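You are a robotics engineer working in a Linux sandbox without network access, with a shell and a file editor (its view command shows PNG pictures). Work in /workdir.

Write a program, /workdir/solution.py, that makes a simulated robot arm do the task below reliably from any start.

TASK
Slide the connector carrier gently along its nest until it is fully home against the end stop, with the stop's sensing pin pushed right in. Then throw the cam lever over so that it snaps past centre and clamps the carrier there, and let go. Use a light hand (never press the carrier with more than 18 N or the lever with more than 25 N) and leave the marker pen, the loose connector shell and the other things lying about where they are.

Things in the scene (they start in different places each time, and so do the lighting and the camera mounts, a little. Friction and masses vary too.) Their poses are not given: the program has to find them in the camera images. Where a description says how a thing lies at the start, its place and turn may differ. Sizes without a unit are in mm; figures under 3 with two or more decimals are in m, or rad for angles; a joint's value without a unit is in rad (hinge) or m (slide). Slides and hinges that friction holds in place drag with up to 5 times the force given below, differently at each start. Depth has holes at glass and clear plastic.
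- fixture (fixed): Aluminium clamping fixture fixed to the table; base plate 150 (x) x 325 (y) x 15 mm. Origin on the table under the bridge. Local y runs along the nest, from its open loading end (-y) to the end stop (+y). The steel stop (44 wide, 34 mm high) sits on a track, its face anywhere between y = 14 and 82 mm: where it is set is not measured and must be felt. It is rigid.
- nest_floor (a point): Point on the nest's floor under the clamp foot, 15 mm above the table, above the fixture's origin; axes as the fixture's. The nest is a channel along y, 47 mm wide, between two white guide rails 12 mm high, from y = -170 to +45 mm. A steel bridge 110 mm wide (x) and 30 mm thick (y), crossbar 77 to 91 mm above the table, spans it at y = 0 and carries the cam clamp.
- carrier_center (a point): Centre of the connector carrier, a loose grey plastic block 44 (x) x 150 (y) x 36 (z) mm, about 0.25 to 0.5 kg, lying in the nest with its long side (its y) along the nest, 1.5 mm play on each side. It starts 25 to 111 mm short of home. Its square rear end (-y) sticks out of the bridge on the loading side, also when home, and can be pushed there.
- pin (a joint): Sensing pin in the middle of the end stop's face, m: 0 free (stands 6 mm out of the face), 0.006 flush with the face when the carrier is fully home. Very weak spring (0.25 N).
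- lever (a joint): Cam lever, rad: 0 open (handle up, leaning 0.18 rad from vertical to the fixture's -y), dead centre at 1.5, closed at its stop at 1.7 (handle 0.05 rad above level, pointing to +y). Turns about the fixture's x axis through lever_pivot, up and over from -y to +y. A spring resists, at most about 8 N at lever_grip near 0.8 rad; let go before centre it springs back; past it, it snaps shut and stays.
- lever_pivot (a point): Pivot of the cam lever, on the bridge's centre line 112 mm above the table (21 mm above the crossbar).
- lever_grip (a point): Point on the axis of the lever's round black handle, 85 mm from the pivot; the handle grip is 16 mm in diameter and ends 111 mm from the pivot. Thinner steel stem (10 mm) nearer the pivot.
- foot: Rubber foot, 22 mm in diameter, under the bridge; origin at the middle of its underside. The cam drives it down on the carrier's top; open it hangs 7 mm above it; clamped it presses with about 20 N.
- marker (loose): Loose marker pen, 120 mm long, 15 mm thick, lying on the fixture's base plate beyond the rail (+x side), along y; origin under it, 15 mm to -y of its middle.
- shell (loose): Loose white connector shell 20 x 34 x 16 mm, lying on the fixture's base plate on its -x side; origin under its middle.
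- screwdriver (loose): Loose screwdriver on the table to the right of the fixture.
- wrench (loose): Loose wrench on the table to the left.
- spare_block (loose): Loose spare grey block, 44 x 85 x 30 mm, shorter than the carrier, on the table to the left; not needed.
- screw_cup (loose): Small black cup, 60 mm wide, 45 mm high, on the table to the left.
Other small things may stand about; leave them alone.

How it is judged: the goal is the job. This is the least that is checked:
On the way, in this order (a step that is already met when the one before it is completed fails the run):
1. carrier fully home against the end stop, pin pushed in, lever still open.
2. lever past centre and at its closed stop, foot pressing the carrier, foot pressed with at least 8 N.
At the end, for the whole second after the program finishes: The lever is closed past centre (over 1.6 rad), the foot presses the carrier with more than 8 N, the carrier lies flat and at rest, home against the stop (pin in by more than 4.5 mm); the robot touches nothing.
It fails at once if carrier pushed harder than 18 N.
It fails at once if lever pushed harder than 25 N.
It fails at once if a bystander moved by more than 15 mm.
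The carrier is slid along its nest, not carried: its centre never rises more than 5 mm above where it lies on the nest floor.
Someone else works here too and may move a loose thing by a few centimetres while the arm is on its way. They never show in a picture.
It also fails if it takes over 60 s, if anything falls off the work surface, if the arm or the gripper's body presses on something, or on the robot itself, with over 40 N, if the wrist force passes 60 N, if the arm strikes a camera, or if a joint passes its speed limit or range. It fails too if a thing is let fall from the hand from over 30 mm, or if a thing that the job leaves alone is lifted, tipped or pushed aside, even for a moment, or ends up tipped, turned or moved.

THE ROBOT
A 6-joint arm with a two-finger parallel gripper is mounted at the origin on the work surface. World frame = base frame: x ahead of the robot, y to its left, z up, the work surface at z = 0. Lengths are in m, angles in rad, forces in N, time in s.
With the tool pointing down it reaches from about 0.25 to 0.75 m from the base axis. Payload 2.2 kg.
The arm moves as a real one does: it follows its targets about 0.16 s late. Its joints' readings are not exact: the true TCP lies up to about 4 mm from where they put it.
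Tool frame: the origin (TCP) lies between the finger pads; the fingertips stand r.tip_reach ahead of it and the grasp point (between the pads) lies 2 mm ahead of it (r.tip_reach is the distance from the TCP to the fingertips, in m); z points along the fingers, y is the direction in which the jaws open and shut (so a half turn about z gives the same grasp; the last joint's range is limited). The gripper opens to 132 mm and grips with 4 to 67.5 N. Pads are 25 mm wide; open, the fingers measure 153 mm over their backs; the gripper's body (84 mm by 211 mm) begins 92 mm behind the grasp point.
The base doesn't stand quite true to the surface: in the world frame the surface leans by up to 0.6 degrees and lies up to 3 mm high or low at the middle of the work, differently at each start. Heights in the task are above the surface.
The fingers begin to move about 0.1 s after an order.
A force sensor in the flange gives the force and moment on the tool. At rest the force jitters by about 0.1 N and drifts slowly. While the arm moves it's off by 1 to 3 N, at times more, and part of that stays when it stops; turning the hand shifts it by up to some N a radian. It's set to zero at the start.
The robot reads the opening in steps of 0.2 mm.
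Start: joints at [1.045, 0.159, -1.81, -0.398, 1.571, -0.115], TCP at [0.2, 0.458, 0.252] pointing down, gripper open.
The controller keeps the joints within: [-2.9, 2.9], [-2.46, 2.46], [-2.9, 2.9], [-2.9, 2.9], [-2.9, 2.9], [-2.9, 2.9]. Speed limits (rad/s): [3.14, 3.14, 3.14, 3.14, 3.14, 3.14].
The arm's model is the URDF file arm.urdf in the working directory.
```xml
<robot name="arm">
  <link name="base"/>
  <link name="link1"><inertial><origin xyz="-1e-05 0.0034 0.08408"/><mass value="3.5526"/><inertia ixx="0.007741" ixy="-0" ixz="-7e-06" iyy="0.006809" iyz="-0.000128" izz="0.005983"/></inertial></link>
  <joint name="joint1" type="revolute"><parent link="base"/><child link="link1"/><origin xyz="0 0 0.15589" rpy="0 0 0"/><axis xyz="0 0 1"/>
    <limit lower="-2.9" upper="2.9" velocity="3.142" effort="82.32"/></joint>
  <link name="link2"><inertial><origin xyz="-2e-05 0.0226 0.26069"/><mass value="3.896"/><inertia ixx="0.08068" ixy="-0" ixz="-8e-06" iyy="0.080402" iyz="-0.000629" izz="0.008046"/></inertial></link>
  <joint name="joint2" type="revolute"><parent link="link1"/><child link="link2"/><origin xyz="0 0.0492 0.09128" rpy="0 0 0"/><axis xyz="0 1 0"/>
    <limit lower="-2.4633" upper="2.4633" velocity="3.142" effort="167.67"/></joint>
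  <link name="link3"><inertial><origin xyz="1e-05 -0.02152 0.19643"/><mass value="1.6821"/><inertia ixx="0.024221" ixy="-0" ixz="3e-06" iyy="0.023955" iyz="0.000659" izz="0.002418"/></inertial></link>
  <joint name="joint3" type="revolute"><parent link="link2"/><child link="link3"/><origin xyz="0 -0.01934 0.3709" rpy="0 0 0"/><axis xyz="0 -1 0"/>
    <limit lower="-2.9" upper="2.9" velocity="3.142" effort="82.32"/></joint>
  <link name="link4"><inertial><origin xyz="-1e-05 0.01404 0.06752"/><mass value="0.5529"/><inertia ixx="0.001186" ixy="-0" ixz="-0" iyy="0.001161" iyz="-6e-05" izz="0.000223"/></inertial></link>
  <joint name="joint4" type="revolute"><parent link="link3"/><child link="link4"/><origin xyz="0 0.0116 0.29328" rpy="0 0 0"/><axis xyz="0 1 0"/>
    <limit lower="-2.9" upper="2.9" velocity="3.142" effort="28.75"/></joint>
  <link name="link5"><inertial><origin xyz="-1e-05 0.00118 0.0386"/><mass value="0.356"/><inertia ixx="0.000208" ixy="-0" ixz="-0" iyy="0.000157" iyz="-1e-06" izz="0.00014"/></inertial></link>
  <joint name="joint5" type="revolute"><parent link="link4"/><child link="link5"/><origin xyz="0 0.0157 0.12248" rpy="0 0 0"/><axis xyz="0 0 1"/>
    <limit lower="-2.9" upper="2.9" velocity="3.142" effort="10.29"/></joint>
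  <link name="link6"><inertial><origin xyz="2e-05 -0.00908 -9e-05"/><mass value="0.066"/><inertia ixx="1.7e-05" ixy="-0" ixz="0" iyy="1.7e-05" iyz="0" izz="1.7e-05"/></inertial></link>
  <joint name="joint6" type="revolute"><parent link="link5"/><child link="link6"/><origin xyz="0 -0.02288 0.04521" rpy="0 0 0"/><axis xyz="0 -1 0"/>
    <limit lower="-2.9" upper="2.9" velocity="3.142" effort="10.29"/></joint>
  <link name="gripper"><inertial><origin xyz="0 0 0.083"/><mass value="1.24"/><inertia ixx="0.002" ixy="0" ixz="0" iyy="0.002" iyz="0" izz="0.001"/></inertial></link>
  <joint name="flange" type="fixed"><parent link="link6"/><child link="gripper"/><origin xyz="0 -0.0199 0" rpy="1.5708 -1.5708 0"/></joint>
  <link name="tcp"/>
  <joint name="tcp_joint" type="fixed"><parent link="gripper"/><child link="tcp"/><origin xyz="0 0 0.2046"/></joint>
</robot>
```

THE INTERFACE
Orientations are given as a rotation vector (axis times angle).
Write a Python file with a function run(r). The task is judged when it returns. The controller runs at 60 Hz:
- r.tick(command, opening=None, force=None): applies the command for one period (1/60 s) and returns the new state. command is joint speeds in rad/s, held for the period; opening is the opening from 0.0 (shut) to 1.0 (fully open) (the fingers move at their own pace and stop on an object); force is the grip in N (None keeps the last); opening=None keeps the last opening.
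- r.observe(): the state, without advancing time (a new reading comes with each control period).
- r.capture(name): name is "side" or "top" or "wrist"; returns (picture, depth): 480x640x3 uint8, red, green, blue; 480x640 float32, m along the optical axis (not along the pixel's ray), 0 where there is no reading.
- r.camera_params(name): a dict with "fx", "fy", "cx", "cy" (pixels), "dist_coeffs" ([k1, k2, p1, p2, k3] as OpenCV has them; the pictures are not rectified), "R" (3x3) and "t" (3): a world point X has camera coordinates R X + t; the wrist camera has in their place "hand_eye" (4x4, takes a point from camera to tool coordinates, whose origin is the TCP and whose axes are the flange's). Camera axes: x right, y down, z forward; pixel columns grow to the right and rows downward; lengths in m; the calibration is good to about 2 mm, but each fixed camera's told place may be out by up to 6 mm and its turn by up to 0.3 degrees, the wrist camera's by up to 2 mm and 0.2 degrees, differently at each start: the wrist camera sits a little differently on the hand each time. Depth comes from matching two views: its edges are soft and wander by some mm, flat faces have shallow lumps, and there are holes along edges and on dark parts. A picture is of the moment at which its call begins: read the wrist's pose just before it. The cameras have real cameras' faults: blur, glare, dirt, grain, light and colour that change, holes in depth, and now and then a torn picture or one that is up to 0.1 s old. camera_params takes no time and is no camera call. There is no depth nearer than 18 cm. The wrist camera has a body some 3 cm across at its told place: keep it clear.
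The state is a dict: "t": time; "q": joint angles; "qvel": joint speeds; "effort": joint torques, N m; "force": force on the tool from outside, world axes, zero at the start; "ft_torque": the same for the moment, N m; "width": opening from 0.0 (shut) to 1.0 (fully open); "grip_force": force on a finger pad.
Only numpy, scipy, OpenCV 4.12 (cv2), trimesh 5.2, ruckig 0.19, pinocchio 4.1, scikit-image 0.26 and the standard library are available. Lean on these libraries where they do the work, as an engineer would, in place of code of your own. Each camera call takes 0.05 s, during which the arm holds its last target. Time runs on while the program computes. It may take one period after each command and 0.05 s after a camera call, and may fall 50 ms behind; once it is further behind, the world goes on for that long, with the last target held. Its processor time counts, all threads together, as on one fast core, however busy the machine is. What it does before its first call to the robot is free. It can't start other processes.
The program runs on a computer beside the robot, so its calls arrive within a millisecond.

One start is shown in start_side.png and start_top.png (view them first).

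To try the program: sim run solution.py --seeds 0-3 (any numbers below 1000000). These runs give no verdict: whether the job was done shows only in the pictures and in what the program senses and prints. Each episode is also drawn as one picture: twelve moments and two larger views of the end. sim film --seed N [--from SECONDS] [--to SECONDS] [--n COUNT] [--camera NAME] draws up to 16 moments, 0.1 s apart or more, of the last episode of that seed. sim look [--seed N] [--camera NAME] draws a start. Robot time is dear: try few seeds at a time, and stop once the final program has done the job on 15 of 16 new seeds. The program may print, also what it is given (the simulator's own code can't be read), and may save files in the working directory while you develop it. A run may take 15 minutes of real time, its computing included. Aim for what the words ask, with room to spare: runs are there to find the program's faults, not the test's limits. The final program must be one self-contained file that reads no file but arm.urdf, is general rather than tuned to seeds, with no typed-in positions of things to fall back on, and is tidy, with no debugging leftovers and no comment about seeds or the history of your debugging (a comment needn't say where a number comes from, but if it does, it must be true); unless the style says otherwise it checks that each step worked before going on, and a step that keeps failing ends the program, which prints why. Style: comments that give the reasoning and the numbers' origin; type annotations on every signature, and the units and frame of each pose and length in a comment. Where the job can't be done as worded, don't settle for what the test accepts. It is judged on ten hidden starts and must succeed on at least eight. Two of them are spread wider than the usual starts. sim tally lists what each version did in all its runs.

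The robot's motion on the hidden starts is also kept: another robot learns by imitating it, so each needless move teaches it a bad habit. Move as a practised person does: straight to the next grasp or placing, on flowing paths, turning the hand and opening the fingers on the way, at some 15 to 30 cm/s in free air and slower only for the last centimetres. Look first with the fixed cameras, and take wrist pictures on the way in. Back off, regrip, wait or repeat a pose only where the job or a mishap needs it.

View /workdir/start_side.png

View /workdir/start_top.png

```bash
cd /workdir; ls -la; cat arm.urdf | head -50; sim --help; nproc
```

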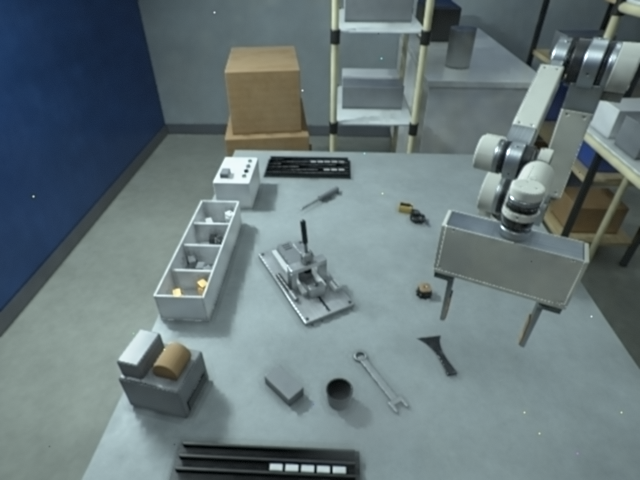

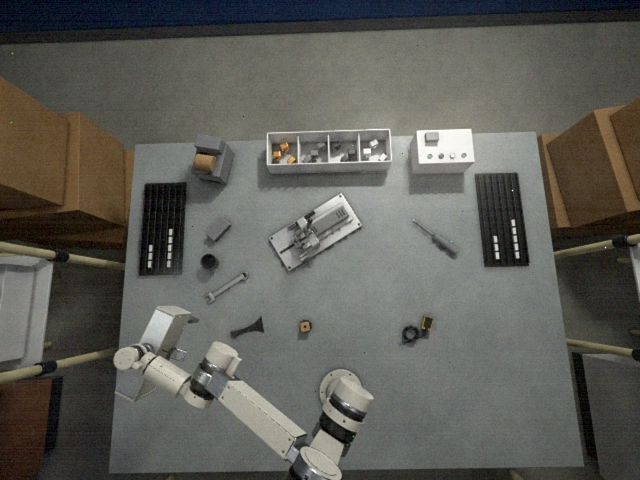

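```text
total 824
drwxr-xr-x  3 agent agent   4096 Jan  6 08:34 .
drwxr-xr-x 23 root  root    4096 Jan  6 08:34 ..
-rw-r--r--  1 agent agent   3021 Jan  1  1970 arm.urdf
drwxr-xr-x  2 agent agent   4096 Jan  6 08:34 pics
-rw-r--r--  1 agent agent 331379 Jan  1  1970 start_side.png
-rw-r--r--  1 agent agent 494954 Jan  1  1970 start_top.png
<robot name="arm">
  <link name="base"/>
  <link name="link1"><inertial><origin xyz="-1e-05 0.0034 0.08408"/><mass value="3.5526"/><inertia ixx="0.007741" ixy="-0" ixz="-7e-06" iyy="0.006809" iyz="-0.000128" izz="0.005983"/></inertial></link>
  <joint name="joint1" type="revolute"><parent link="base"/><child link="link1"/><origin xyz="0 0 0.15589" rpy="0 0 0"/><axis xyz="0 0 1"/>
    <limit lower="-2.9" upper="2.9" velocity="3.142" effort="82.32"/></joint>
  <link name="link2"><inertial><origin xyz="-2e-05 0.0226 0.26069"/><mass value="3.896"/><inertia ixx="0.08068" ixy="-0" ixz="-8e-06" iyy="0.080402" iyz="-0.000629" izz="0.008046"/></inertial></link>
  <joint name="joint2" type="revolute"><parent link="link1"/><child link="link2"/><origin xyz="0 0.0492 0.09128" rpy="0 0 0"/><axis xyz="0 1 0"/>
    <limit lower="-2.4633" upper="2.4633" velocity="3.142" effort="167.67"/></joint>
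  <link name="link3"><inertial><origin xyz="1e-05 -0.02152 0.19643"/><mass value="1.6821"/><inertia ixx="0.024221" ixy="-0" ixz="3e-06" iyy="0.023955" iyz="0.000659" izz="0.002418"/></inertial></link>
  <joint name="joint3" type="revolute"><parent link="link2"/><child link="link3"/><origin xyz="0 -0.01934 0.3709" rpy="0 0 0"/><axis xyz="0 -1 0"/>
    <limit lower="-2.9" upper="2.9" velocity="3.142" effort="82.32"/></joint>
  <link name="link4"><inertial><origin xyz="-1e-05 0.01404 0.06752"/><mass value="0.5529"/><inertia ixx="0.001186" ixy="-0" ixz="-0" iyy="0.001161" iyz="-6e-05" izz="0.000223"/></inertial></link>
  <joint name="joint4" type="revolute"><parent link="link3"/><child link="link4"/><origin xyz="0 0.0116 0.29328" rpy="0 0 0"/><axis xyz="0 1 0"/>
    <limit lower="-2.9" upper="2.9" velocity="3.142" effort="28.75"/></joint>
  <link name="link5"><inertial><origin xyz="-1e-05 0.00118 0.0386"/><mass value="0.356"/><inertia ixx="0.000208" ixy="-0" ixz="-0" iyy="0.000157" iyz="-1e-06" izz="0.00014"/></inertial></link>
  <joint name="joint5" type="revolute"><parent link="link4"/><child link="link5"/><origin xyz="0 0.0157 0.12248" rpy="0 0 0"/><axis xyz="0 0 1"/>
    <limit lower="-2.9" upper="2.9" velocity="3.142" effort="10.29"/></joint>
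  <link name="link6"><inertial><origin xyz="2e-05 -0.00908 -9e-05"/><mass value="0.066"/><inertia ixx="1.7e-05" ixy="-0" ixz="0" iyy="1.7e-05" iyz="0" izz="1.7e-05"/></inertial></link>
  <joint name="joint6" type="revolute"><parent link="link5"/><child link="link6"/><origin xyz="0 -0.02288 0.04521" rpy="0 0 0"/><axis xyz="0 -1 0"/>
    <limit lower="-2.9" upper="2.9" velocity="3.142" effort="10.29"/></joint>
  <link name="gripper"><inertial><origin xyz="0 0 0.083"/><mass value="1.24"/><inertia ixx="0.002" ixy="0" ixz="0" iyy="0.002" iyz="0" izz="0.001"/></inertial></link>
  <joint name="flange" type="fixed"><parent link="link6"/><child link="gripper"/><origin xyz="0 -0.0199 0" rpy="1.5708 -1.5708 0"/></joint>
  <link name="tcp"/>
  <joint name="tcp_joint" type="fixed"><parent link="gripper"/><child link="tcp"/><origin xyz="0 0 0.2046"/></joint>
</robot>usage: sim [-h] {run,look,film,tally} ...

positional arguments:
  {run,look,film,tally}

options:
  -h, --help            show this help message and exit
4
```

```bash
cd /workdir; for c in run look film tally; do sim $c --help; done; ls pics
mkdir -p data dev
cat > dev/cap.py <<'E'
import numpy as np, pickle, time
def run(r):
    d={}
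    s=r.observe(); print(s, r.tip_reach, [a for a in dir(r) if not a.startswith('_')])
    for n in ("top","side","wrist"):
        d[n]=(r.capture(n), r.camera_params(n))
        print(n, d[n][1])
    d['top2']=(r.capture('top'),r.camera_params('top'))
    d['s']=s
    pickle.dump(d,open(f'/workdir/data/cap_{time.time():.2f}.pkl','wb'))
E
sim run dev/cap.py --seeds 0-5; ls data pics
```

```text
usage: sim run [-h] [--seeds SEEDS] [--film] program

positional arguments:
  program

options:
  -h, --help     show this help message and exit
  --seeds SEEDS
  --film
usage: sim look [-h] [--seed SEED] [--camera CAMERA]

options:
  -h, --help       show this help message and exit
  --seed SEED
  --camera CAMERA
usage: sim film [-h] [--seed SEED] [--from START] [--to STOP] [--n N]
                [--camera CAMERA]

options:
  -h, --help       show this help message and exit
  --seed SEED
  --from START
  --to STOP
  --n N
  --camera CAMERA
usage: sim tally [-h] [program]

positional arguments:
  program

options:
  -h, --help  show this help message and exit
seed 0: ran (1.5 s)
  peaks (forces smoothed over 0.04 s; joint_speed as a share of its limit): {'wrist_N': 0.02, 'joint_speed': 0.0}
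  printed:
    {'t': 0.0, 'q': array([ 1.04539652,  0.15946037, -1.81063733, -0.39713407,  1.57080411,
           -0.11461483]), 'qvel': array([ 3.07422099e-04, -2.43639429e-04,  1.45670454e-04, -5.71311510e-06,
           -6.14321819e-04, -2.30616101e-04]), 'effort': array([-2.06669482e-02, -1.57191562e+01,  1.17807033e+01, -2.99226024e+00,
           -9.22938438e-03,  4.26627095e-03]), 'force': array([0., 0., 0.]), 'ft_torque': array([-7.67987338e-05, -1.08058272e-03,  6.53655725e-04]), 'grip_force': 0.0, 'width': 1.0004079782411606} 0.014 ['IKError', 'camera_params', 'capture', 'observe', 'tick', 'tip_reach']
    top {'fx': 346.98, 'fy': 346.98, 'cx': 322.05333333333334, 'cy': 235.42, 'dist_coeffs': array([0., 0., 0., 0., 0.]), 'R': array([[-0.00729698, -0.99996613, -0.00380637],
           [-0.98339105,  0.00786626, -0.1813289 ],
           [ 0.1813527 ,  0.00241999, -0.98341514]]), 't': array([0.03731815, 0.53862812, 1.18089443])}
    side {'fx': 426.15999999999997, 'fy': 426.15999999999997, 'cx': 319.5, 'cy': 239.5, 'dist_coeffs': array([-0.05,  0.06,  0.  ,  0.  ,  0.  ]), 'R': array([[-0.99756634, -0.06768163,  0.01675108],
           [-0.05329937,  0.58535259, -0.80902504],
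           [ 0.04495085, -0.80794897, -0.58753543]]), 't': array([0.52298217, 0.11536631, 1.28337928])}
    wrist {'fx': 342.5, 'fy': 342.16, 'cx': 319.5, 'cy': 239.5, 'dist_coeffs': array([-0.18851,  0.02   ,  0.     ,  0.     ,  0.     ]), 'hand_eye': array([[-7.03584584e-04, -9.64860087e-01, -2.62763236e-01,
             8.53053352e-02],
           [ 9.99999691e-01, -7.70638642e-04,  1.52129730e-04,
             4.74271648e-03],
           [-3.49279408e-04, -2.62763048e-01,  9.64860331e-01,
            -1.85226650e-01],
           [ 0.00000000e+00,  0.00000000e+00,  0.00000000e+00,
             1.00000000e+00]])}
seed 1: ran (1.5 s)
  peaks (forces smoothed over 0.04 s; joint_speed as a share of its limit): {'wrist_N': 0.01, 'joint_speed': 0.0}
  printed:
    {'t': 0.0, 'q': array([ 1.04541145,  0.15945956, -1.81064872, -0.39713979,  1.5708087 ,
           -0.11459631]), 'qvel': array([-0.00017519,  0.00016844, -0.000524  , -0.00028909,  0.00070238,
            0.00070641]), 'effort': array([-1.19928612e-01, -2.27885520e+01,  1.18304402e+01, -3.00364322e+00,
           -3.29696802e-03,  1.00240489e-02]), 'force': array([0., 0., 0.]), 'ft_torque': array([0.01252457, 0.00834923, 0.0047194 ]), 'grip_force': 0.0, 'width': 1.0004079782411606} 0.014 ['IKError', 'camera_params', 'capture', 'observe', 'tick', 'tip_reach']
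    top {'fx': 346.98, 'fy': 346.98, 'cx': 322.05333333333334, 'cy': 235.42, 'dist_coeffs': array([0., 0., 0., 0., 0.]), 'R': array([[-1.98621257e-02, -9.99795358e-01, -3.83897397e-03],
           [-9.83172148e-01,  2.02290250e-02, -1.81558019e-01],
           [ 1.81598524e-01,  1.68244071e-04, -9.83372741e-01]]), 't': array([0.05953526, 0.53472857, 1.20183136])}
    side {'fx': 426.15999999999997, 'fy': 426.15999999999997, 'cx': 319.5, 'cy': 239.5, 'dist_coeffs': array([-0.05,  0.06,  0.  ,  0.  ,  0.  ]), 'R': array([[-0.99920739, -0.03868427, -0.0093867 ],
           [-0.0152012 ,  0.58874679, -0.80817458],
           [ 0.03679003, -0.80739132, -0.58886819]]), 't': array([0.52376116, 0.08688097, 1.30680831])}
    wrist {'fx': 342.5, 'fy': 342.16, 'cx': 319.5, 'cy': 239.5, 'dist_coeffs': array([-0.18851,  0.02   ,  0.     ,  0.     ,  0.     ]), 'hand_eye': array([[-7.03584584e-04, -9.64860087e-01, -2.62763236e-01,
             8.53052111e-02],
           [ 9.99999691e-01, -7.70638642e-04,  1.52129730e-04,
             4.74402392e-03],
           [-3.49279408e-04, -2.62763048e-01,  9.64860331e-01,
            -1.85227216e-01],
           [ 0.00000000e+00,  0.00000000e+00,  0.00000000e+00,
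             1.00000000e+00]])}
seed 2: ran (1.5 s)
  peaks (forces smoothed over 0.04 s; joint_speed as a share of its limit): {'wrist_N': 0.03, 'joint_speed': 0.0}
  printed:
    {'t': 0.0, 'q': array([ 1.04541109,  0.15946877, -1.81064265, -0.39713394,  1.57079732,
           -0.11459096]), 'qvel': array([-0.00016765, -0.000458  ,  0.00068717, -0.0001105 ,  0.00062481,
           -0.00061433]), 'effort': array([ 1.02149900e-03, -1.57824524e+01,  1.17705547e+01, -2.99075114e+00,
           -6.78874191e-03, -7.90611318e-03]), 'force': array([0., 0., 0.]), 'ft_torque': array([-0.00019227,  0.00181955,  0.00137211]), 'grip_force': 0.0, 'width': 1.0004079782411606} 0.014 ['IKError', 'camera_params', 'capture', 'observe', 'tick', 'tip_reach']
    top {'fx': 346.98, 'fy': 346.98, 'cx': 322.05333333333334, 'cy': 235.42, 'dist_coeffs': array([0., 0., 0., 0., 0.]), 'R': array([[ 0.01433632, -0.99967977,  0.02085238],
           [-0.98226351, -0.01797973, -0.18664171],
           [ 0.18695687, -0.01780678, -0.98220672]]), 't': array([0.02470582, 0.54207265, 1.20272776])}
    side {'fx': 426.15999999999997, 'fy': 426.15999999999997, 'cx': 319.5, 'cy': 239.5, 'dist_coeffs': array([-0.05,  0.06,  0.  ,  0.  ,  0.  ]), 'R': array([[-9.97139631e-01, -7.55795464e-02,  5.37103919e-04],
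           [-4.57046640e-02,  5.97302685e-01, -8.00712549e-01],
           [ 6.01966777e-02, -7.98446764e-01, -5.99048516e-01]]), 't': array([0.53975768, 0.10989276, 1.31066385])}
    wrist {'fx': 342.5, 'fy': 342.16, 'cx': 319.5, 'cy': 239.5, 'dist_coeffs': array([-0.18851,  0.02   ,  0.     ,  0.     ,  0.     ]), 'hand_eye': array([[-7.03584584e-04, -9.64860087e-01, -2.62763236e-01,
             8.53054865e-02],
           [ 9.99999691e-01, -7.70638642e-04,  1.52129730e-04,
             4.74187505e-03],
           [-3.49279408e-04, -2.62763048e-01,  9.64860331e-01,
            -1.85226113e-01],
           [ 0.00000000e+00,  0.00000000e+00,  0.00000000e+00,
             1.00000000e+00]])}
seed 3: ran (1.5 s)
  peaks (forces smoothed over 0.04 s; joint_speed as a share of its limit): {'wrist_N': 0.03, 'joint_speed': 0.0}
  printed:
    {'t': 0.0, 'q': array([ 1.04539272,  0.15946781, -1.8106483 , -0.39713525,  1.57080781,
           -0.11460015]), 'qvel': array([-3.78138581e-04,  3.30821746e-04,  3.58151679e-05,  1.32603688e-03,
           -2.46753324e-04, -6.03390447e-04]), 'effort': array([ 1.40966612e-01, -1.58091408e+01,  1.17637060e+01, -2.97642485e+00,
            1.16365484e-02, -1.44317729e-03]), 'force': array([0., 0., 0.]), 'ft_torque': array([-0.0098599 ,  0.00154433,  0.00751645]), 'grip_force': 0.0, 'width': 1.0004079782411606} 0.014 ['IKError', 'camera_params', 'capture', 'observe', 'tick', 'tip_reach']
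    top {'fx': 346.98, 'fy': 346.98, 'cx': 322.05333333333334, 'cy': 235.42, 'dist_coeffs': array([0., 0., 0., 0., 0.]), 'R': array([[ 0.02322976, -0.9996873 , -0.00925592],
           [-0.98600859, -0.02138127, -0.16531759],
           [ 0.165068  ,  0.01296671, -0.98619695]]), 't': array([0.04890241, 0.5179341 , 1.21004703])}
    side {'fx': 426.15999999999997, 'fy': 426.15999999999997, 'cx': 319.5, 'cy': 239.5, 'dist_coeffs': array([-0.05,  0.06,  0.  ,  0.  ,  0.  ]), 'R': array([[-0.99795044, -0.06394557, -0.00242704],
           [-0.0339635 ,  0.56142501, -0.82683036],
           [ 0.05423474, -0.82505329, -0.56244614]]), 't': array([0.50835479, 0.12337044, 1.29402872])}
    wrist {'fx': 342.5, 'fy': 342.16, 'cx': 319.5, 'cy': 239.5, 'dist_coeffs': array([-0.18851,  0.02   ,  0.     ,  0.     ,  0.     ]), 'hand_eye': array([[-7.03584584e-04, -9.64860087e-01, -2.62763236e-01,
             8.53050509e-02],
           [ 9.99999691e-01, -7.70638642e-04,  1.52129730e-04,
             4.74223031e-03],
           [-3.49279408e-04, -2.62763048e-01,  9.64860331e-01,
            -1.85227233e-01],
           [ 0.00000000e+00,  0.00000000e+00,  0.00000000e+00,
             1.00000000e+00]])}
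seed 4: ran (1.5 s)
  peaks (forces smoothed over 0.04 s; joint_speed as a share of its limit): {'wrist_N': 0.18, 'joint_speed': 0.0}
  printed:
    {'t': 0.0, 'q': array([ 1.04540978,  0.15945985, -1.81059869, -0.39712173,  1.57080866,
           -0.11460081]), 'qvel': array([-4.28108279e-04,  1.65991452e-05,  8.83793292e-04, -6.17369974e-04,
           -4.75754779e-04, -1.14788165e-04]), 'effort': array([-8.08702372e-02, -1.55831012e+01,  1.64746533e+01, -3.00476176e+00,
           -1.97536384e-02, -6.02931803e-03]), 'force': array([0., 0., 0.]), 'ft_torque': array([ 0.00174907, -0.00327134,  0.01530827]), 'grip_force': 0.0, 'width': 1.0004079782411606} 0.014 ['IKError', 'camera_params', 'capture', 'observe', 'tick', 'tip_reach']
    top {'fx': 346.98, 'fy': 346.98, 'cx': 322.05333333333334, 'cy': 235.42, 'dist_coeffs': array([0., 0., 0., 0., 0.]), 'R': array([[ 0.011714  , -0.99986303, -0.01169164],
           [-0.98262557, -0.00934455, -0.18536362],
           [ 0.18522898,  0.01365986, -0.98260044]]), 't': array([0.04839272, 0.53991255, 1.20550729])}
    side {'fx': 426.15999999999997, 'fy': 426.15999999999997, 'cx': 319.5, 'cy': 239.5, 'dist_coeffs': array([-0.05,  0.06,  0.  ,  0.  ,  0.  ]), 'R': array([[-0.99971678, -0.02068332,  0.01177086],
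           [-0.02176798,  0.59484704, -0.80354412],
           [ 0.0096181 , -0.80357277, -0.5951288 ]]), 't': array([0.50065729, 0.10878881, 1.30975899])}
    wrist {'fx': 342.5, 'fy': 342.16, 'cx': 319.5, 'cy': 239.5, 'dist_coeffs': array([-0.18851,  0.02   ,  0.     ,  0.     ,  0.     ]), 'hand_eye': array([[-7.03584584e-04, -9.64860087e-01, -2.62763236e-01,
             8.53052365e-02],
           [ 9.99999691e-01, -7.70638642e-04,  1.52129730e-04,
             4.74541956e-03],
           [-3.49279408e-04, -2.62763048e-01,  9.64860331e-01,
            -1.85227437e-01],
           [ 0.00000000e+00,  0.00000000e+00,  0.00000000e+00,
             1.00000000e+00]])}
seed 5: ran (1.5 s)
  peaks (forces smoothed over 0.04 s; joint_speed as a share of its limit): {'wrist_N': 0.03, 'joint_speed': 0.0}
  printed:
    {'t': 0.0, 'q': array([ 1.0454078 ,  0.15946169, -1.81064578, -0.39714266,  1.57081   ,
           -0.11460934]), 'qvel': array([ 1.57558388e-04,  7.91085375e-04, -2.92986179e-04, -7.73738907e-04,
            1.78083487e-04, -9.58335325e-05]), 'effort': array([-3.47195282e-02, -2.31351978e+01,  1.17540997e+01, -2.98091436e+00,
           -2.35847616e-02,  4.98570087e-03]), 'force': array([0., 0., 0.]), 'ft_torque': array([-0.01473254, -0.0051816 , -0.00125689]), 'grip_force': 0.0, 'width': 1.0004079782411606} 0.014 ['IKError', 'camera_params', 'capture', 'observe', 'tick', 'tip_reach']
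    top {'fx': 346.98, 'fy': 346.98, 'cx': 322.05333333333334, 'cy': 235.42, 'dist_coeffs': array([0., 0., 0., 0., 0.]), 'R': array([[-0.0160361 , -0.99983981,  0.00795003],
           [-0.98403634,  0.01437218, -0.17738635],
           [ 0.17724368, -0.0106677 , -0.98410918]]), 't': array([0.04360476, 0.52753604, 1.19357509])}
    side {'fx': 426.15999999999997, 'fy': 426.15999999999997, 'cx': 319.5, 'cy': 239.5, 'dist_coeffs': array([-0.05,  0.06,  0.  ,  0.  ,  0.  ]), 'R': array([[-0.99859371, -0.04801746, -0.02247065],
           [-0.00987521,  0.58490975, -0.81103826],
           [ 0.0520873 , -0.80967581, -0.58456138]]), 't': array([0.52006525, 0.10770682, 1.2982113 ])}
    wrist {'fx': 342.5, 'fy': 342.16, 'cx': 319.5, 'cy': 239.5, 'dist_coeffs': array([-0.18851,  0.02   ,  0.     ,  0.     ,  0.     ]), 'hand_eye': array([[-7.03584584e-04, -9.64860087e-01, -2.62763236e-01,
             8.53054935e-02],
           [ 9.99999691e-01, -7.70638642e-04,  1.52129730e-04,
             4.74087292e-03],
           [-3.49279408e-04, -2.62763048e-01,  9.64860331e-01,
            -1.85225888e-01],
           [ 0.00000000e+00,  0.00000000e+00,  0.00000000e+00,
             1.00000000e+00]])}
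6 run
data:
cap_1799224520.43.pkl
cap_1799224520.55.pkl
cap_1799224520.61.pkl
cap_1799224520.71.pkl
cap_1799224524.37.pkl
cap_1799224524.50.pkl

pics:
```

```bash
cd /workdir; cat > dev/v.py <<'E'
import numpy as np, pickle, glob, cv2
def cloud(dep,c):
    v,u=np.mgrid[:480,:640]
    K=np.array([[c['fx'],0,c['cx']],[0,c['fy'],c['cy']],[0,0,1]])
    n=cv2.undistortPoints(np.stack([u,v],-1).reshape(-1,1,2).astype(np.float32),K,c['dist_coeffs']).reshape(480,640,2)
    P=np.dstack([n*dep[...,None],dep])
    return (P-c['t'])@c['R']
rows=[]
for f in sorted(glob.glob('data/cap*')):
    d=pickle.load(open(f,'rb')); print(f,d['top'][1]['t'])
    row=[]
    for n,(a,b) in (('top',(150,245)),('side',(195,235))):
        (im,dep),c=d[n]
        P=cloud(dep,c)
        z=cv2.applyColorMap(np.clip((P[...,2]+.01)/.13*255,0,255).astype(np.uint8),cv2.COLORMAP_TURBO); z[dep==0]=0
        for x in (im[...,::-1],z): row.append(cv2.resize(x[a:a+160,b:b+160],None,fx=2.5,fy=2.5,interpolation=cv2.INTER_CUBIC))
    rows.append(np.hstack(row))
cv2.imwrite('pics/a.png',np.vstack(rows[:3]));cv2.imwrite('pics/b.png',np.vstack(rows[3:]))
cv2.imwrite('pics/w.png',d['wrist'][0][0][...,::-1])
E
python3 dev/v.py; ls run* pics
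```

View /workdir/pics/a.png

View /workdir/pics/b.png

View /workdir/pics/w.png

```text
data/cap_1799224520.43.pkl [0.04890241 0.5179341  1.21004703]
data/cap_1799224520.55.pkl [0.02470582 0.54207265 1.20272776]
data/cap_1799224520.61.pkl [0.03731815 0.53862812 1.18089443]
data/cap_1799224520.71.pkl [0.05953526 0.53472857 1.20183136]
data/cap_1799224524.37.pkl [0.04839272 0.53991255 1.20550729]
data/cap_1799224524.50.pkl [0.04360476 0.52753604 1.19357509]
pics:
a.png
b.png
w.png
ls: cannot access 'run*': No such file or directory
```

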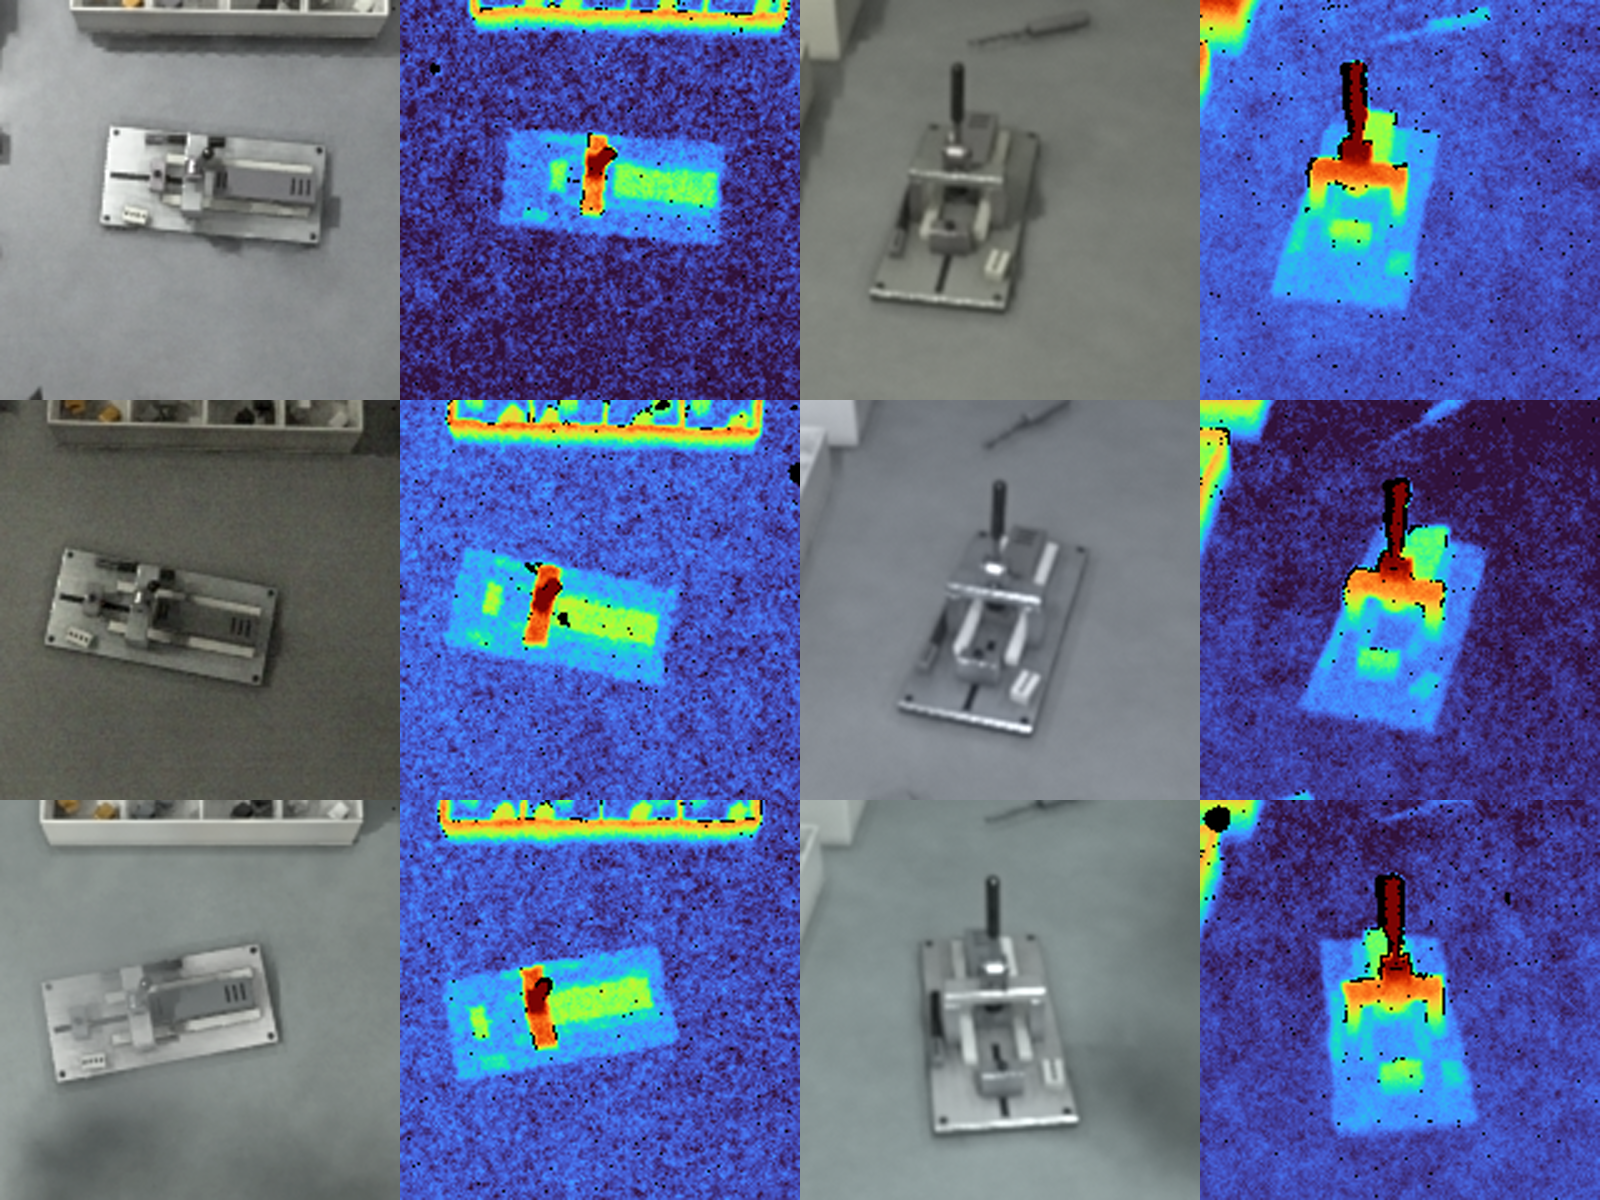

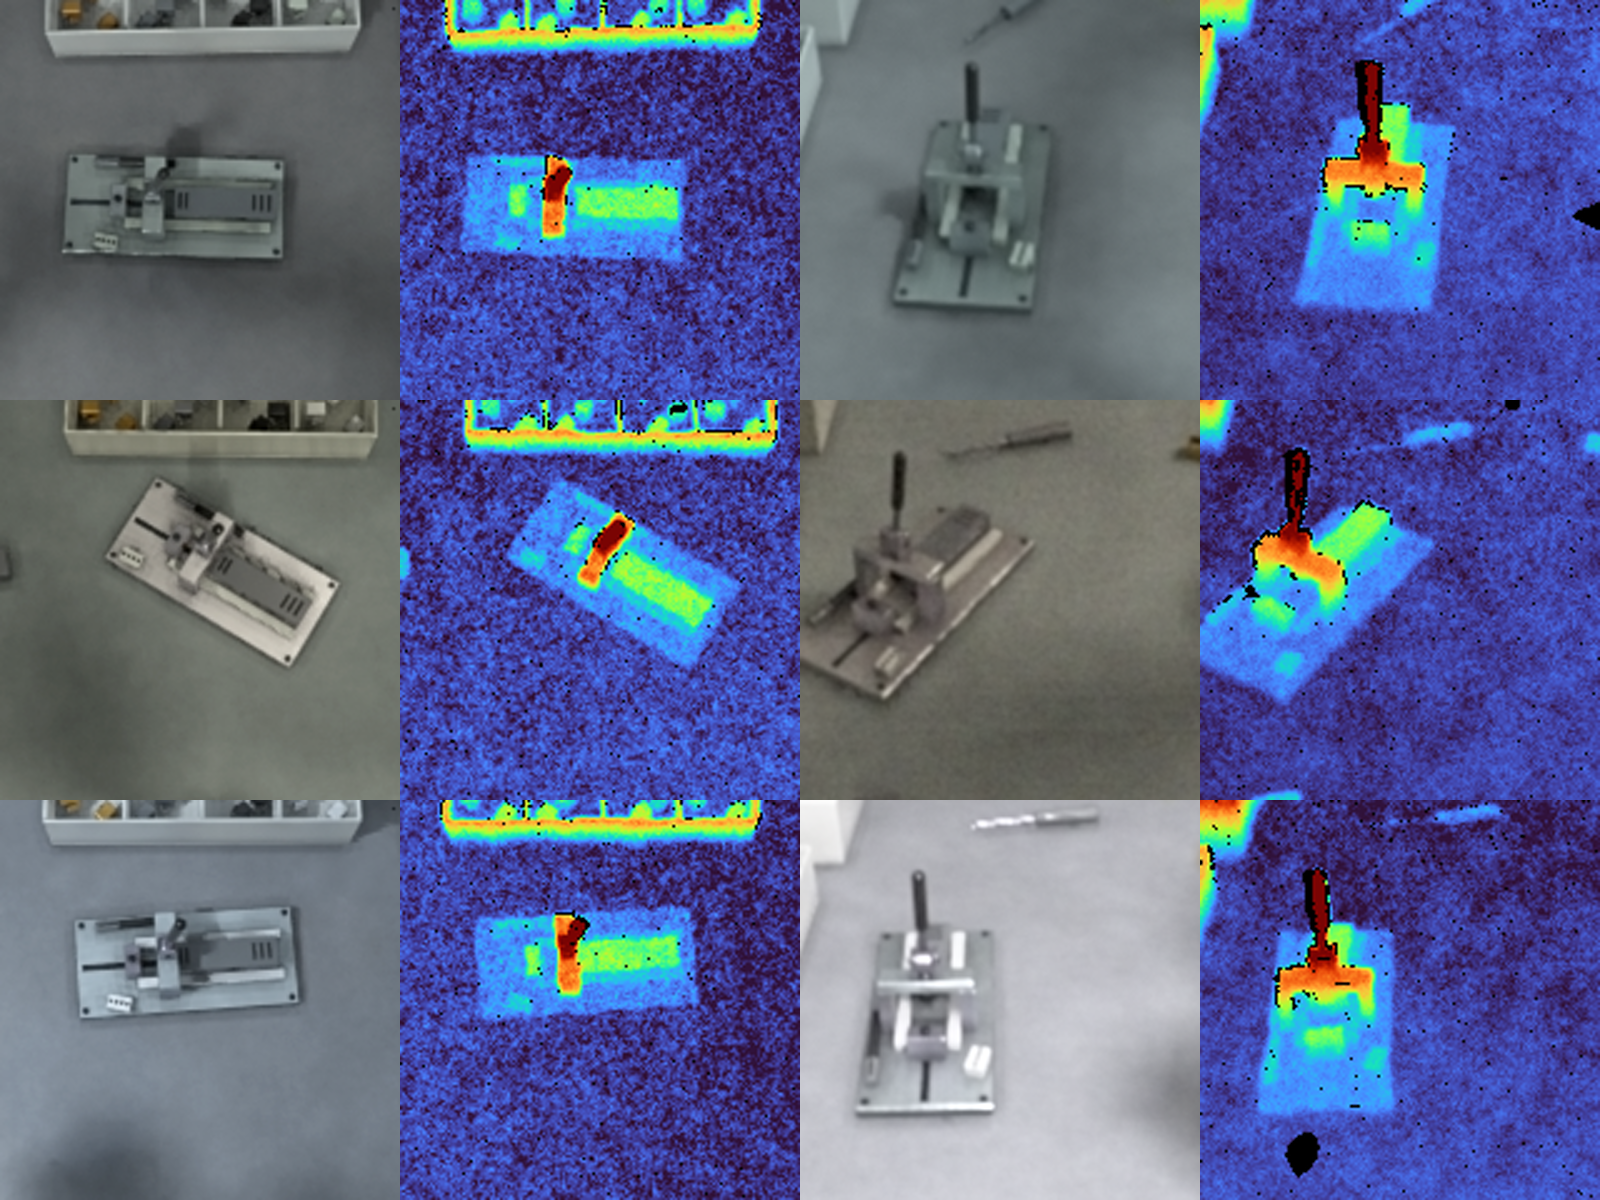

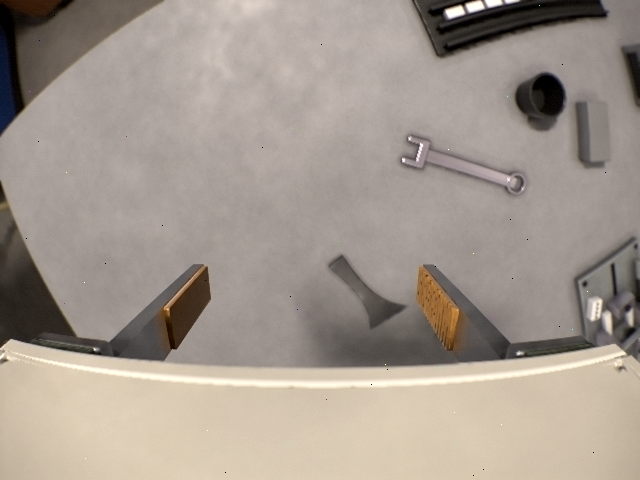

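View /workdir/pics/a.png

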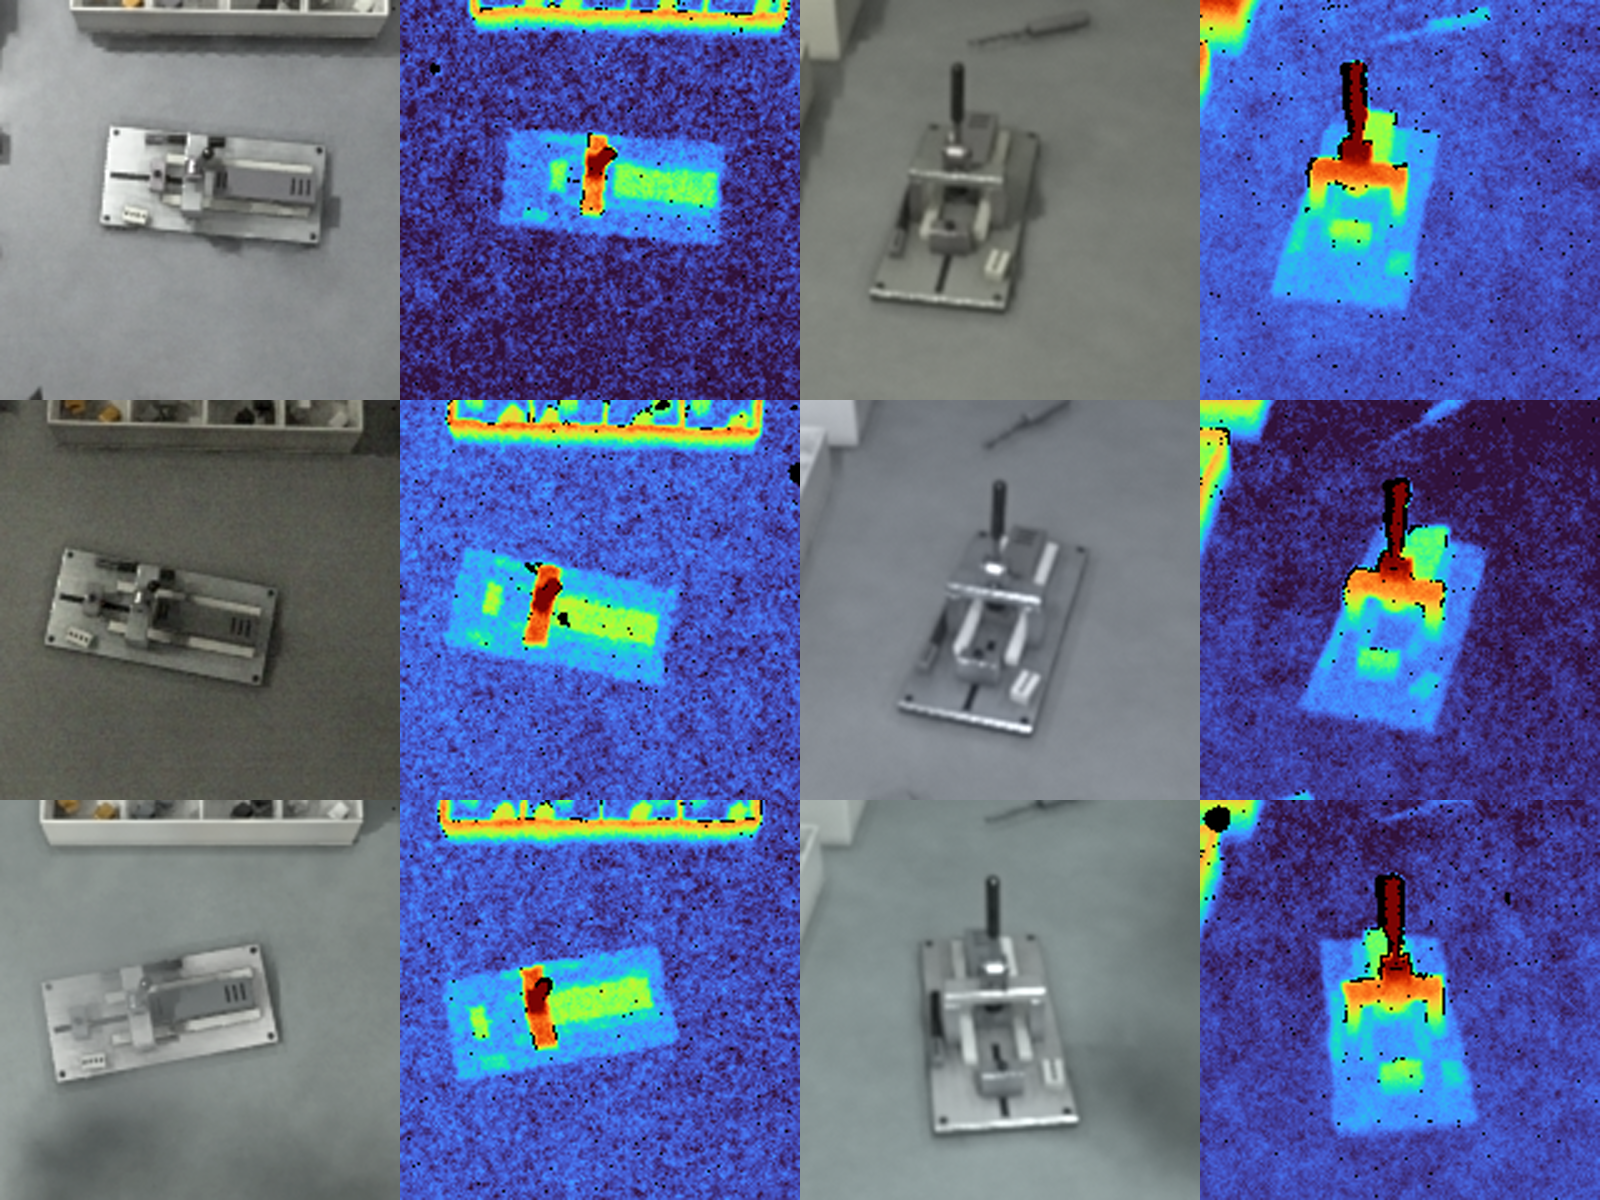

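```bash
cd /workdir; python3 dev/c.py
```

View /workdir/pics/a.png

```text
data/cap_1799224520.43.pkl [0.04890241 0.5179341  1.21004703]
data/cap_1799224520.55.pkl [0.02470582 0.54207265 1.20272776]
data/cap_1799224520.61.pkl [0.03731815 0.53862812 1.18089443]
data/cap_1799224520.71.pkl [0.05953526 0.53472857 1.20183136]
data/cap_1799224524.37.pkl [0.04839272 0.53991255 1.20550729]
data/cap_1799224524.50.pkl [0.04360476 0.52753604 1.19357509]
  R =
    0.399343     0.916802 -0.000281754
    0.916802    -0.399343 -7.24711e-05
-0.000178958 -0.000229371           -1
  p =  0.19981 0.458321 0.252254

top [0.52 0.  ] -4.1 2.6
side [ 0.62 -0.12] 3.1 2.2
top [0.28 0.43] 3.4 2.6
side [0.31 0.58] -5.8 2.3
top [0.02 0.38] 1.7 2.6
side [-0.29  0.44] -2.0 2.2
top [-0.53  0.23] -2.8 2.6
side [-0.65 -0.08] -1.2 2.2
top [-0.39 -0.11] -0.8 2.6
side [-0.49  0.03] -2.8 2.3
top [-0.04  0.55] -3.0 2.6
side [0.08 0.67] -2.0 2.3
```

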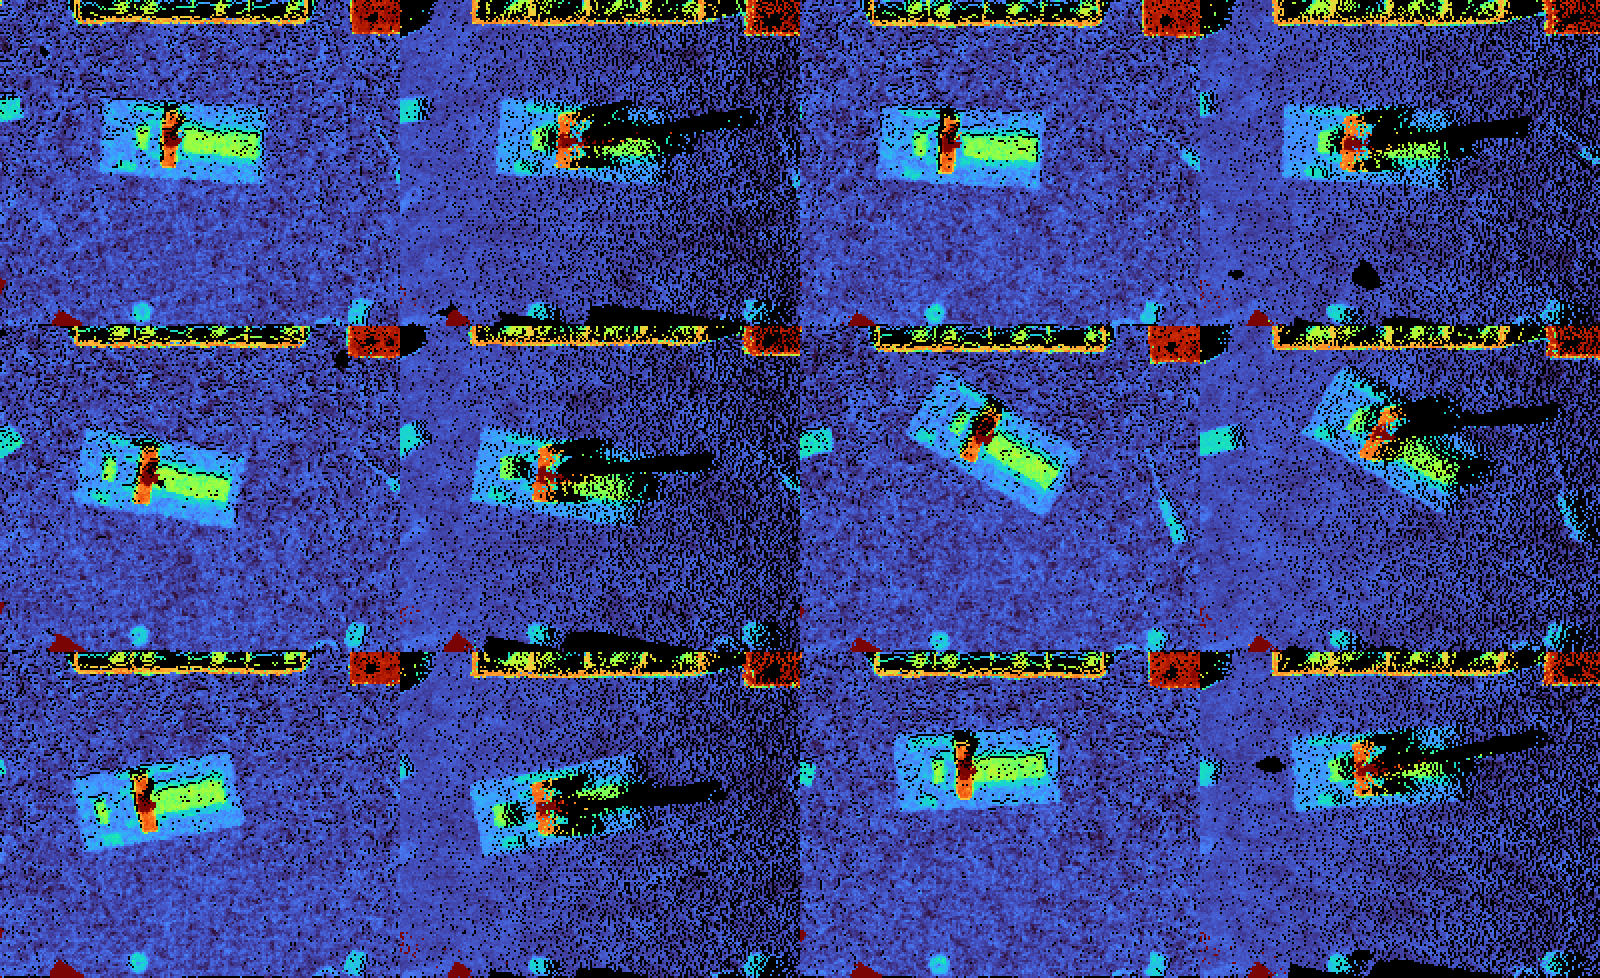

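```bash
cd /workdir; cat > dev/base.py <<'E'
import numpy as np, cv2, pinocchio as pin, time
from scipy.interpolate import make_interp_spline
from scipy.spatial.transform import Rotation
DT=1/60
def rays(c,step):
    v,u=np.mgrid[:480:step,:640:step]
    K=np.array([[c['fx'],0,c['cx']],[0,c['fy'],c['cy']],[0,0,1]])
    n=cv2.undistortPointsIter(np.stack([u,v],-1).reshape(-1,1,2).astype(np.float32),K,np.asarray(c['dist_coeffs']),None,None,(3,20,1e-6)).reshape(-1,2)
    return np.c_[n,np.ones(len(n))].astype(np.float32)
def level(P):
    Q=P[(abs(P[:,2])<.025)][::7]
    A=np.c_[Q[:,:2],np.ones(len(Q))];k=np.ones(len(Q),bool)
    for t in (.012,.008,.006,.005):
        c=np.linalg.lstsq(A[k],Q[k,2],rcond=None)[0];k=abs(A@c-Q[:,2])<t
    return c
CELL=.006; X0,Y0,NX,NY=.05,-.6,150,200
def template(yaw):
    g=np.arange(-38,39)*CELL;X,Y=np.meshgrid(g,g,indexing='ij')
    x=np.cos(yaw)*X+np.sin(yaw)*Y;y=-np.sin(yaw)*X+np.cos(yaw)*Y
    T=np.zeros(X.shape+(4,),np.float32)
    plate=(abs(x)<.075)&(y>-.19)&(y<.135);ring=(abs(x)<.095)&(y>-.21)&(y<.155)&~plate
    car=(abs(x)<.022)&(y>-.15)&(y<-.04);br=(abs(x)<.055)&(abs(y)<.015)
    for i,m in enumerate((ring,plate&(abs(x)>.024)&(abs(y)>.02),car,br)): T[...,i]=m/m.sum()/4
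    return T
YAWS=np.radians(np.arange(-180,180,5));TS=[template(a) for a in YAWS]
def coarse(clouds):
    M=np.zeros((NX,NY,4),np.float32)
    for P in clouds:
        i=((P[:,0]-X0)/CELL).astype(int);j=((P[:,1]-Y0)/CELL).astype(int)
        k=(i>=0)&(i<NX)&(j>=0)&(j<NY);H=np.full((NX,NY),-1.,np.float32);np.maximum.at(H,(i[k],j[k]),P[k,2].astype(np.float32))
        for c,(a,b) in enumerate(((-.01,.008),(.009,.035),(.04,.062),(.075,.24))): M[...,c]=np.maximum(M[...,c],(H>a)&(H<b))
    res=[]
    for a,T in zip(YAWS,TS):
        S=cv2.matchTemplate(M,T,cv2.TM_CCORR);_,s,_,(j,i)=cv2.minMaxLoc(S)
        res.append((s,X0+(i+38.5)*CELL,Y0+(j+38.5)*CELL,a))
    return res
def fixed(dep,c):
    d=dep.ravel();P=((rays(c,1)*d[:,None])[d>0]-c['t'])@c['R']
    P=P[(P[:,0]>.15)&(P[:,0]<.9)&(abs(P[:,1])<.5)]
    pl=level(P);P[:,2]-=P[:,:2]@pl[:2]+pl[2];return P,pl
m=pin.buildModelFromUrdf('/workdir/arm.urdf');dd=m.createData();TCP=m.getFrameId('tcp')
def fk(q):
    pin.framesForwardKinematics(m,dd,q);return dd.oMf[TCP].homogeneous.copy()
def rot(yaw,tilt):
    return Rotation.from_euler('ZX',[yaw,tilt]).as_matrix()@np.array([[0,1,0],[1,0,0],[0,0,-1.]])
NOSE=np.array([.0125,0,.014])
def ik(p,q):
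    R=rot(p[3],p[4]);t=p[:3]-R@NOSE
    for _ in range(3):
        T=fk(q);e=np.r_[t-T[:3,3],pin.log3(R@T[:3,:3].T)]
        q=q+np.linalg.solve(pin.computeFrameJacobian(m,dd,q,TCP,pin.LOCAL_WORLD_ALIGNED),e)
    return q
E
cat > dev/t1.py <<'E'
from base import *
import pickle,glob
for f in sorted(glob.glob('data/cap*')):
    d=pickle.load(open(f,'rb'));t=time.process_time()
    C=[fixed(d[n][0][1],d[n][1])[0] for n in('top','side')];t1=time.process_time()
    for cc in (C,C[:1],C[1:]):
        res=np.array(coarse(cc));b=res[res[:,0].argmax()];print(b.round(3),res[abs(res[:,3]-b[3])>.6,0].max().round(2),end=' | ')
    print(t1-t,(time.process_time()-t1)/3)
E
python3 dev/t1.py
```

```text
[ 0.945  0.569  0.063 -0.087] 0.7 | [ 0.881  0.569  0.063 -0.087] 0.62 | [ 0.682  0.569  0.069 -0.087] 0.6 | 0.2211953670000002 0.36110783099999993
[ 0.968  0.551  0.111 -0.175] 0.72 | [ 0.913  0.551  0.105 -0.175] 0.66 | [ 0.728  0.551  0.111 -0.175] 0.63 | 0.20985747499999974 0.36655535433333347
[0.972 0.545 0.111 0.175] 0.73 | [0.914 0.545 0.111 0.175] 0.65 | [0.691 0.539 0.111 0.175] 0.63 | 0.2262890959999999 0.3515229426666668
[ 0.959  0.563  0.099 -0.087] 0.72 | [ 0.875  0.557  0.105 -0.087] 0.65 | [ 0.703  0.563  0.099 -0.087] 0.62 | 0.2174520400000004 0.3356082983333331
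[ 0.95   0.629  0.039 -0.524] 0.69 | [ 0.882  0.629  0.039 -0.524] 0.6 | [ 0.754  0.629  0.039 -0.524] 0.57 | 0.18791225300000036 0.3421021549999998
[0.947 0.611 0.075 0.087] 0.7 | [0.886 0.611 0.069 0.087] 0.63 | [0.663 0.617 0.075 0.087] 0.61 | 0.18798390300000012 0.3528268686666666
```

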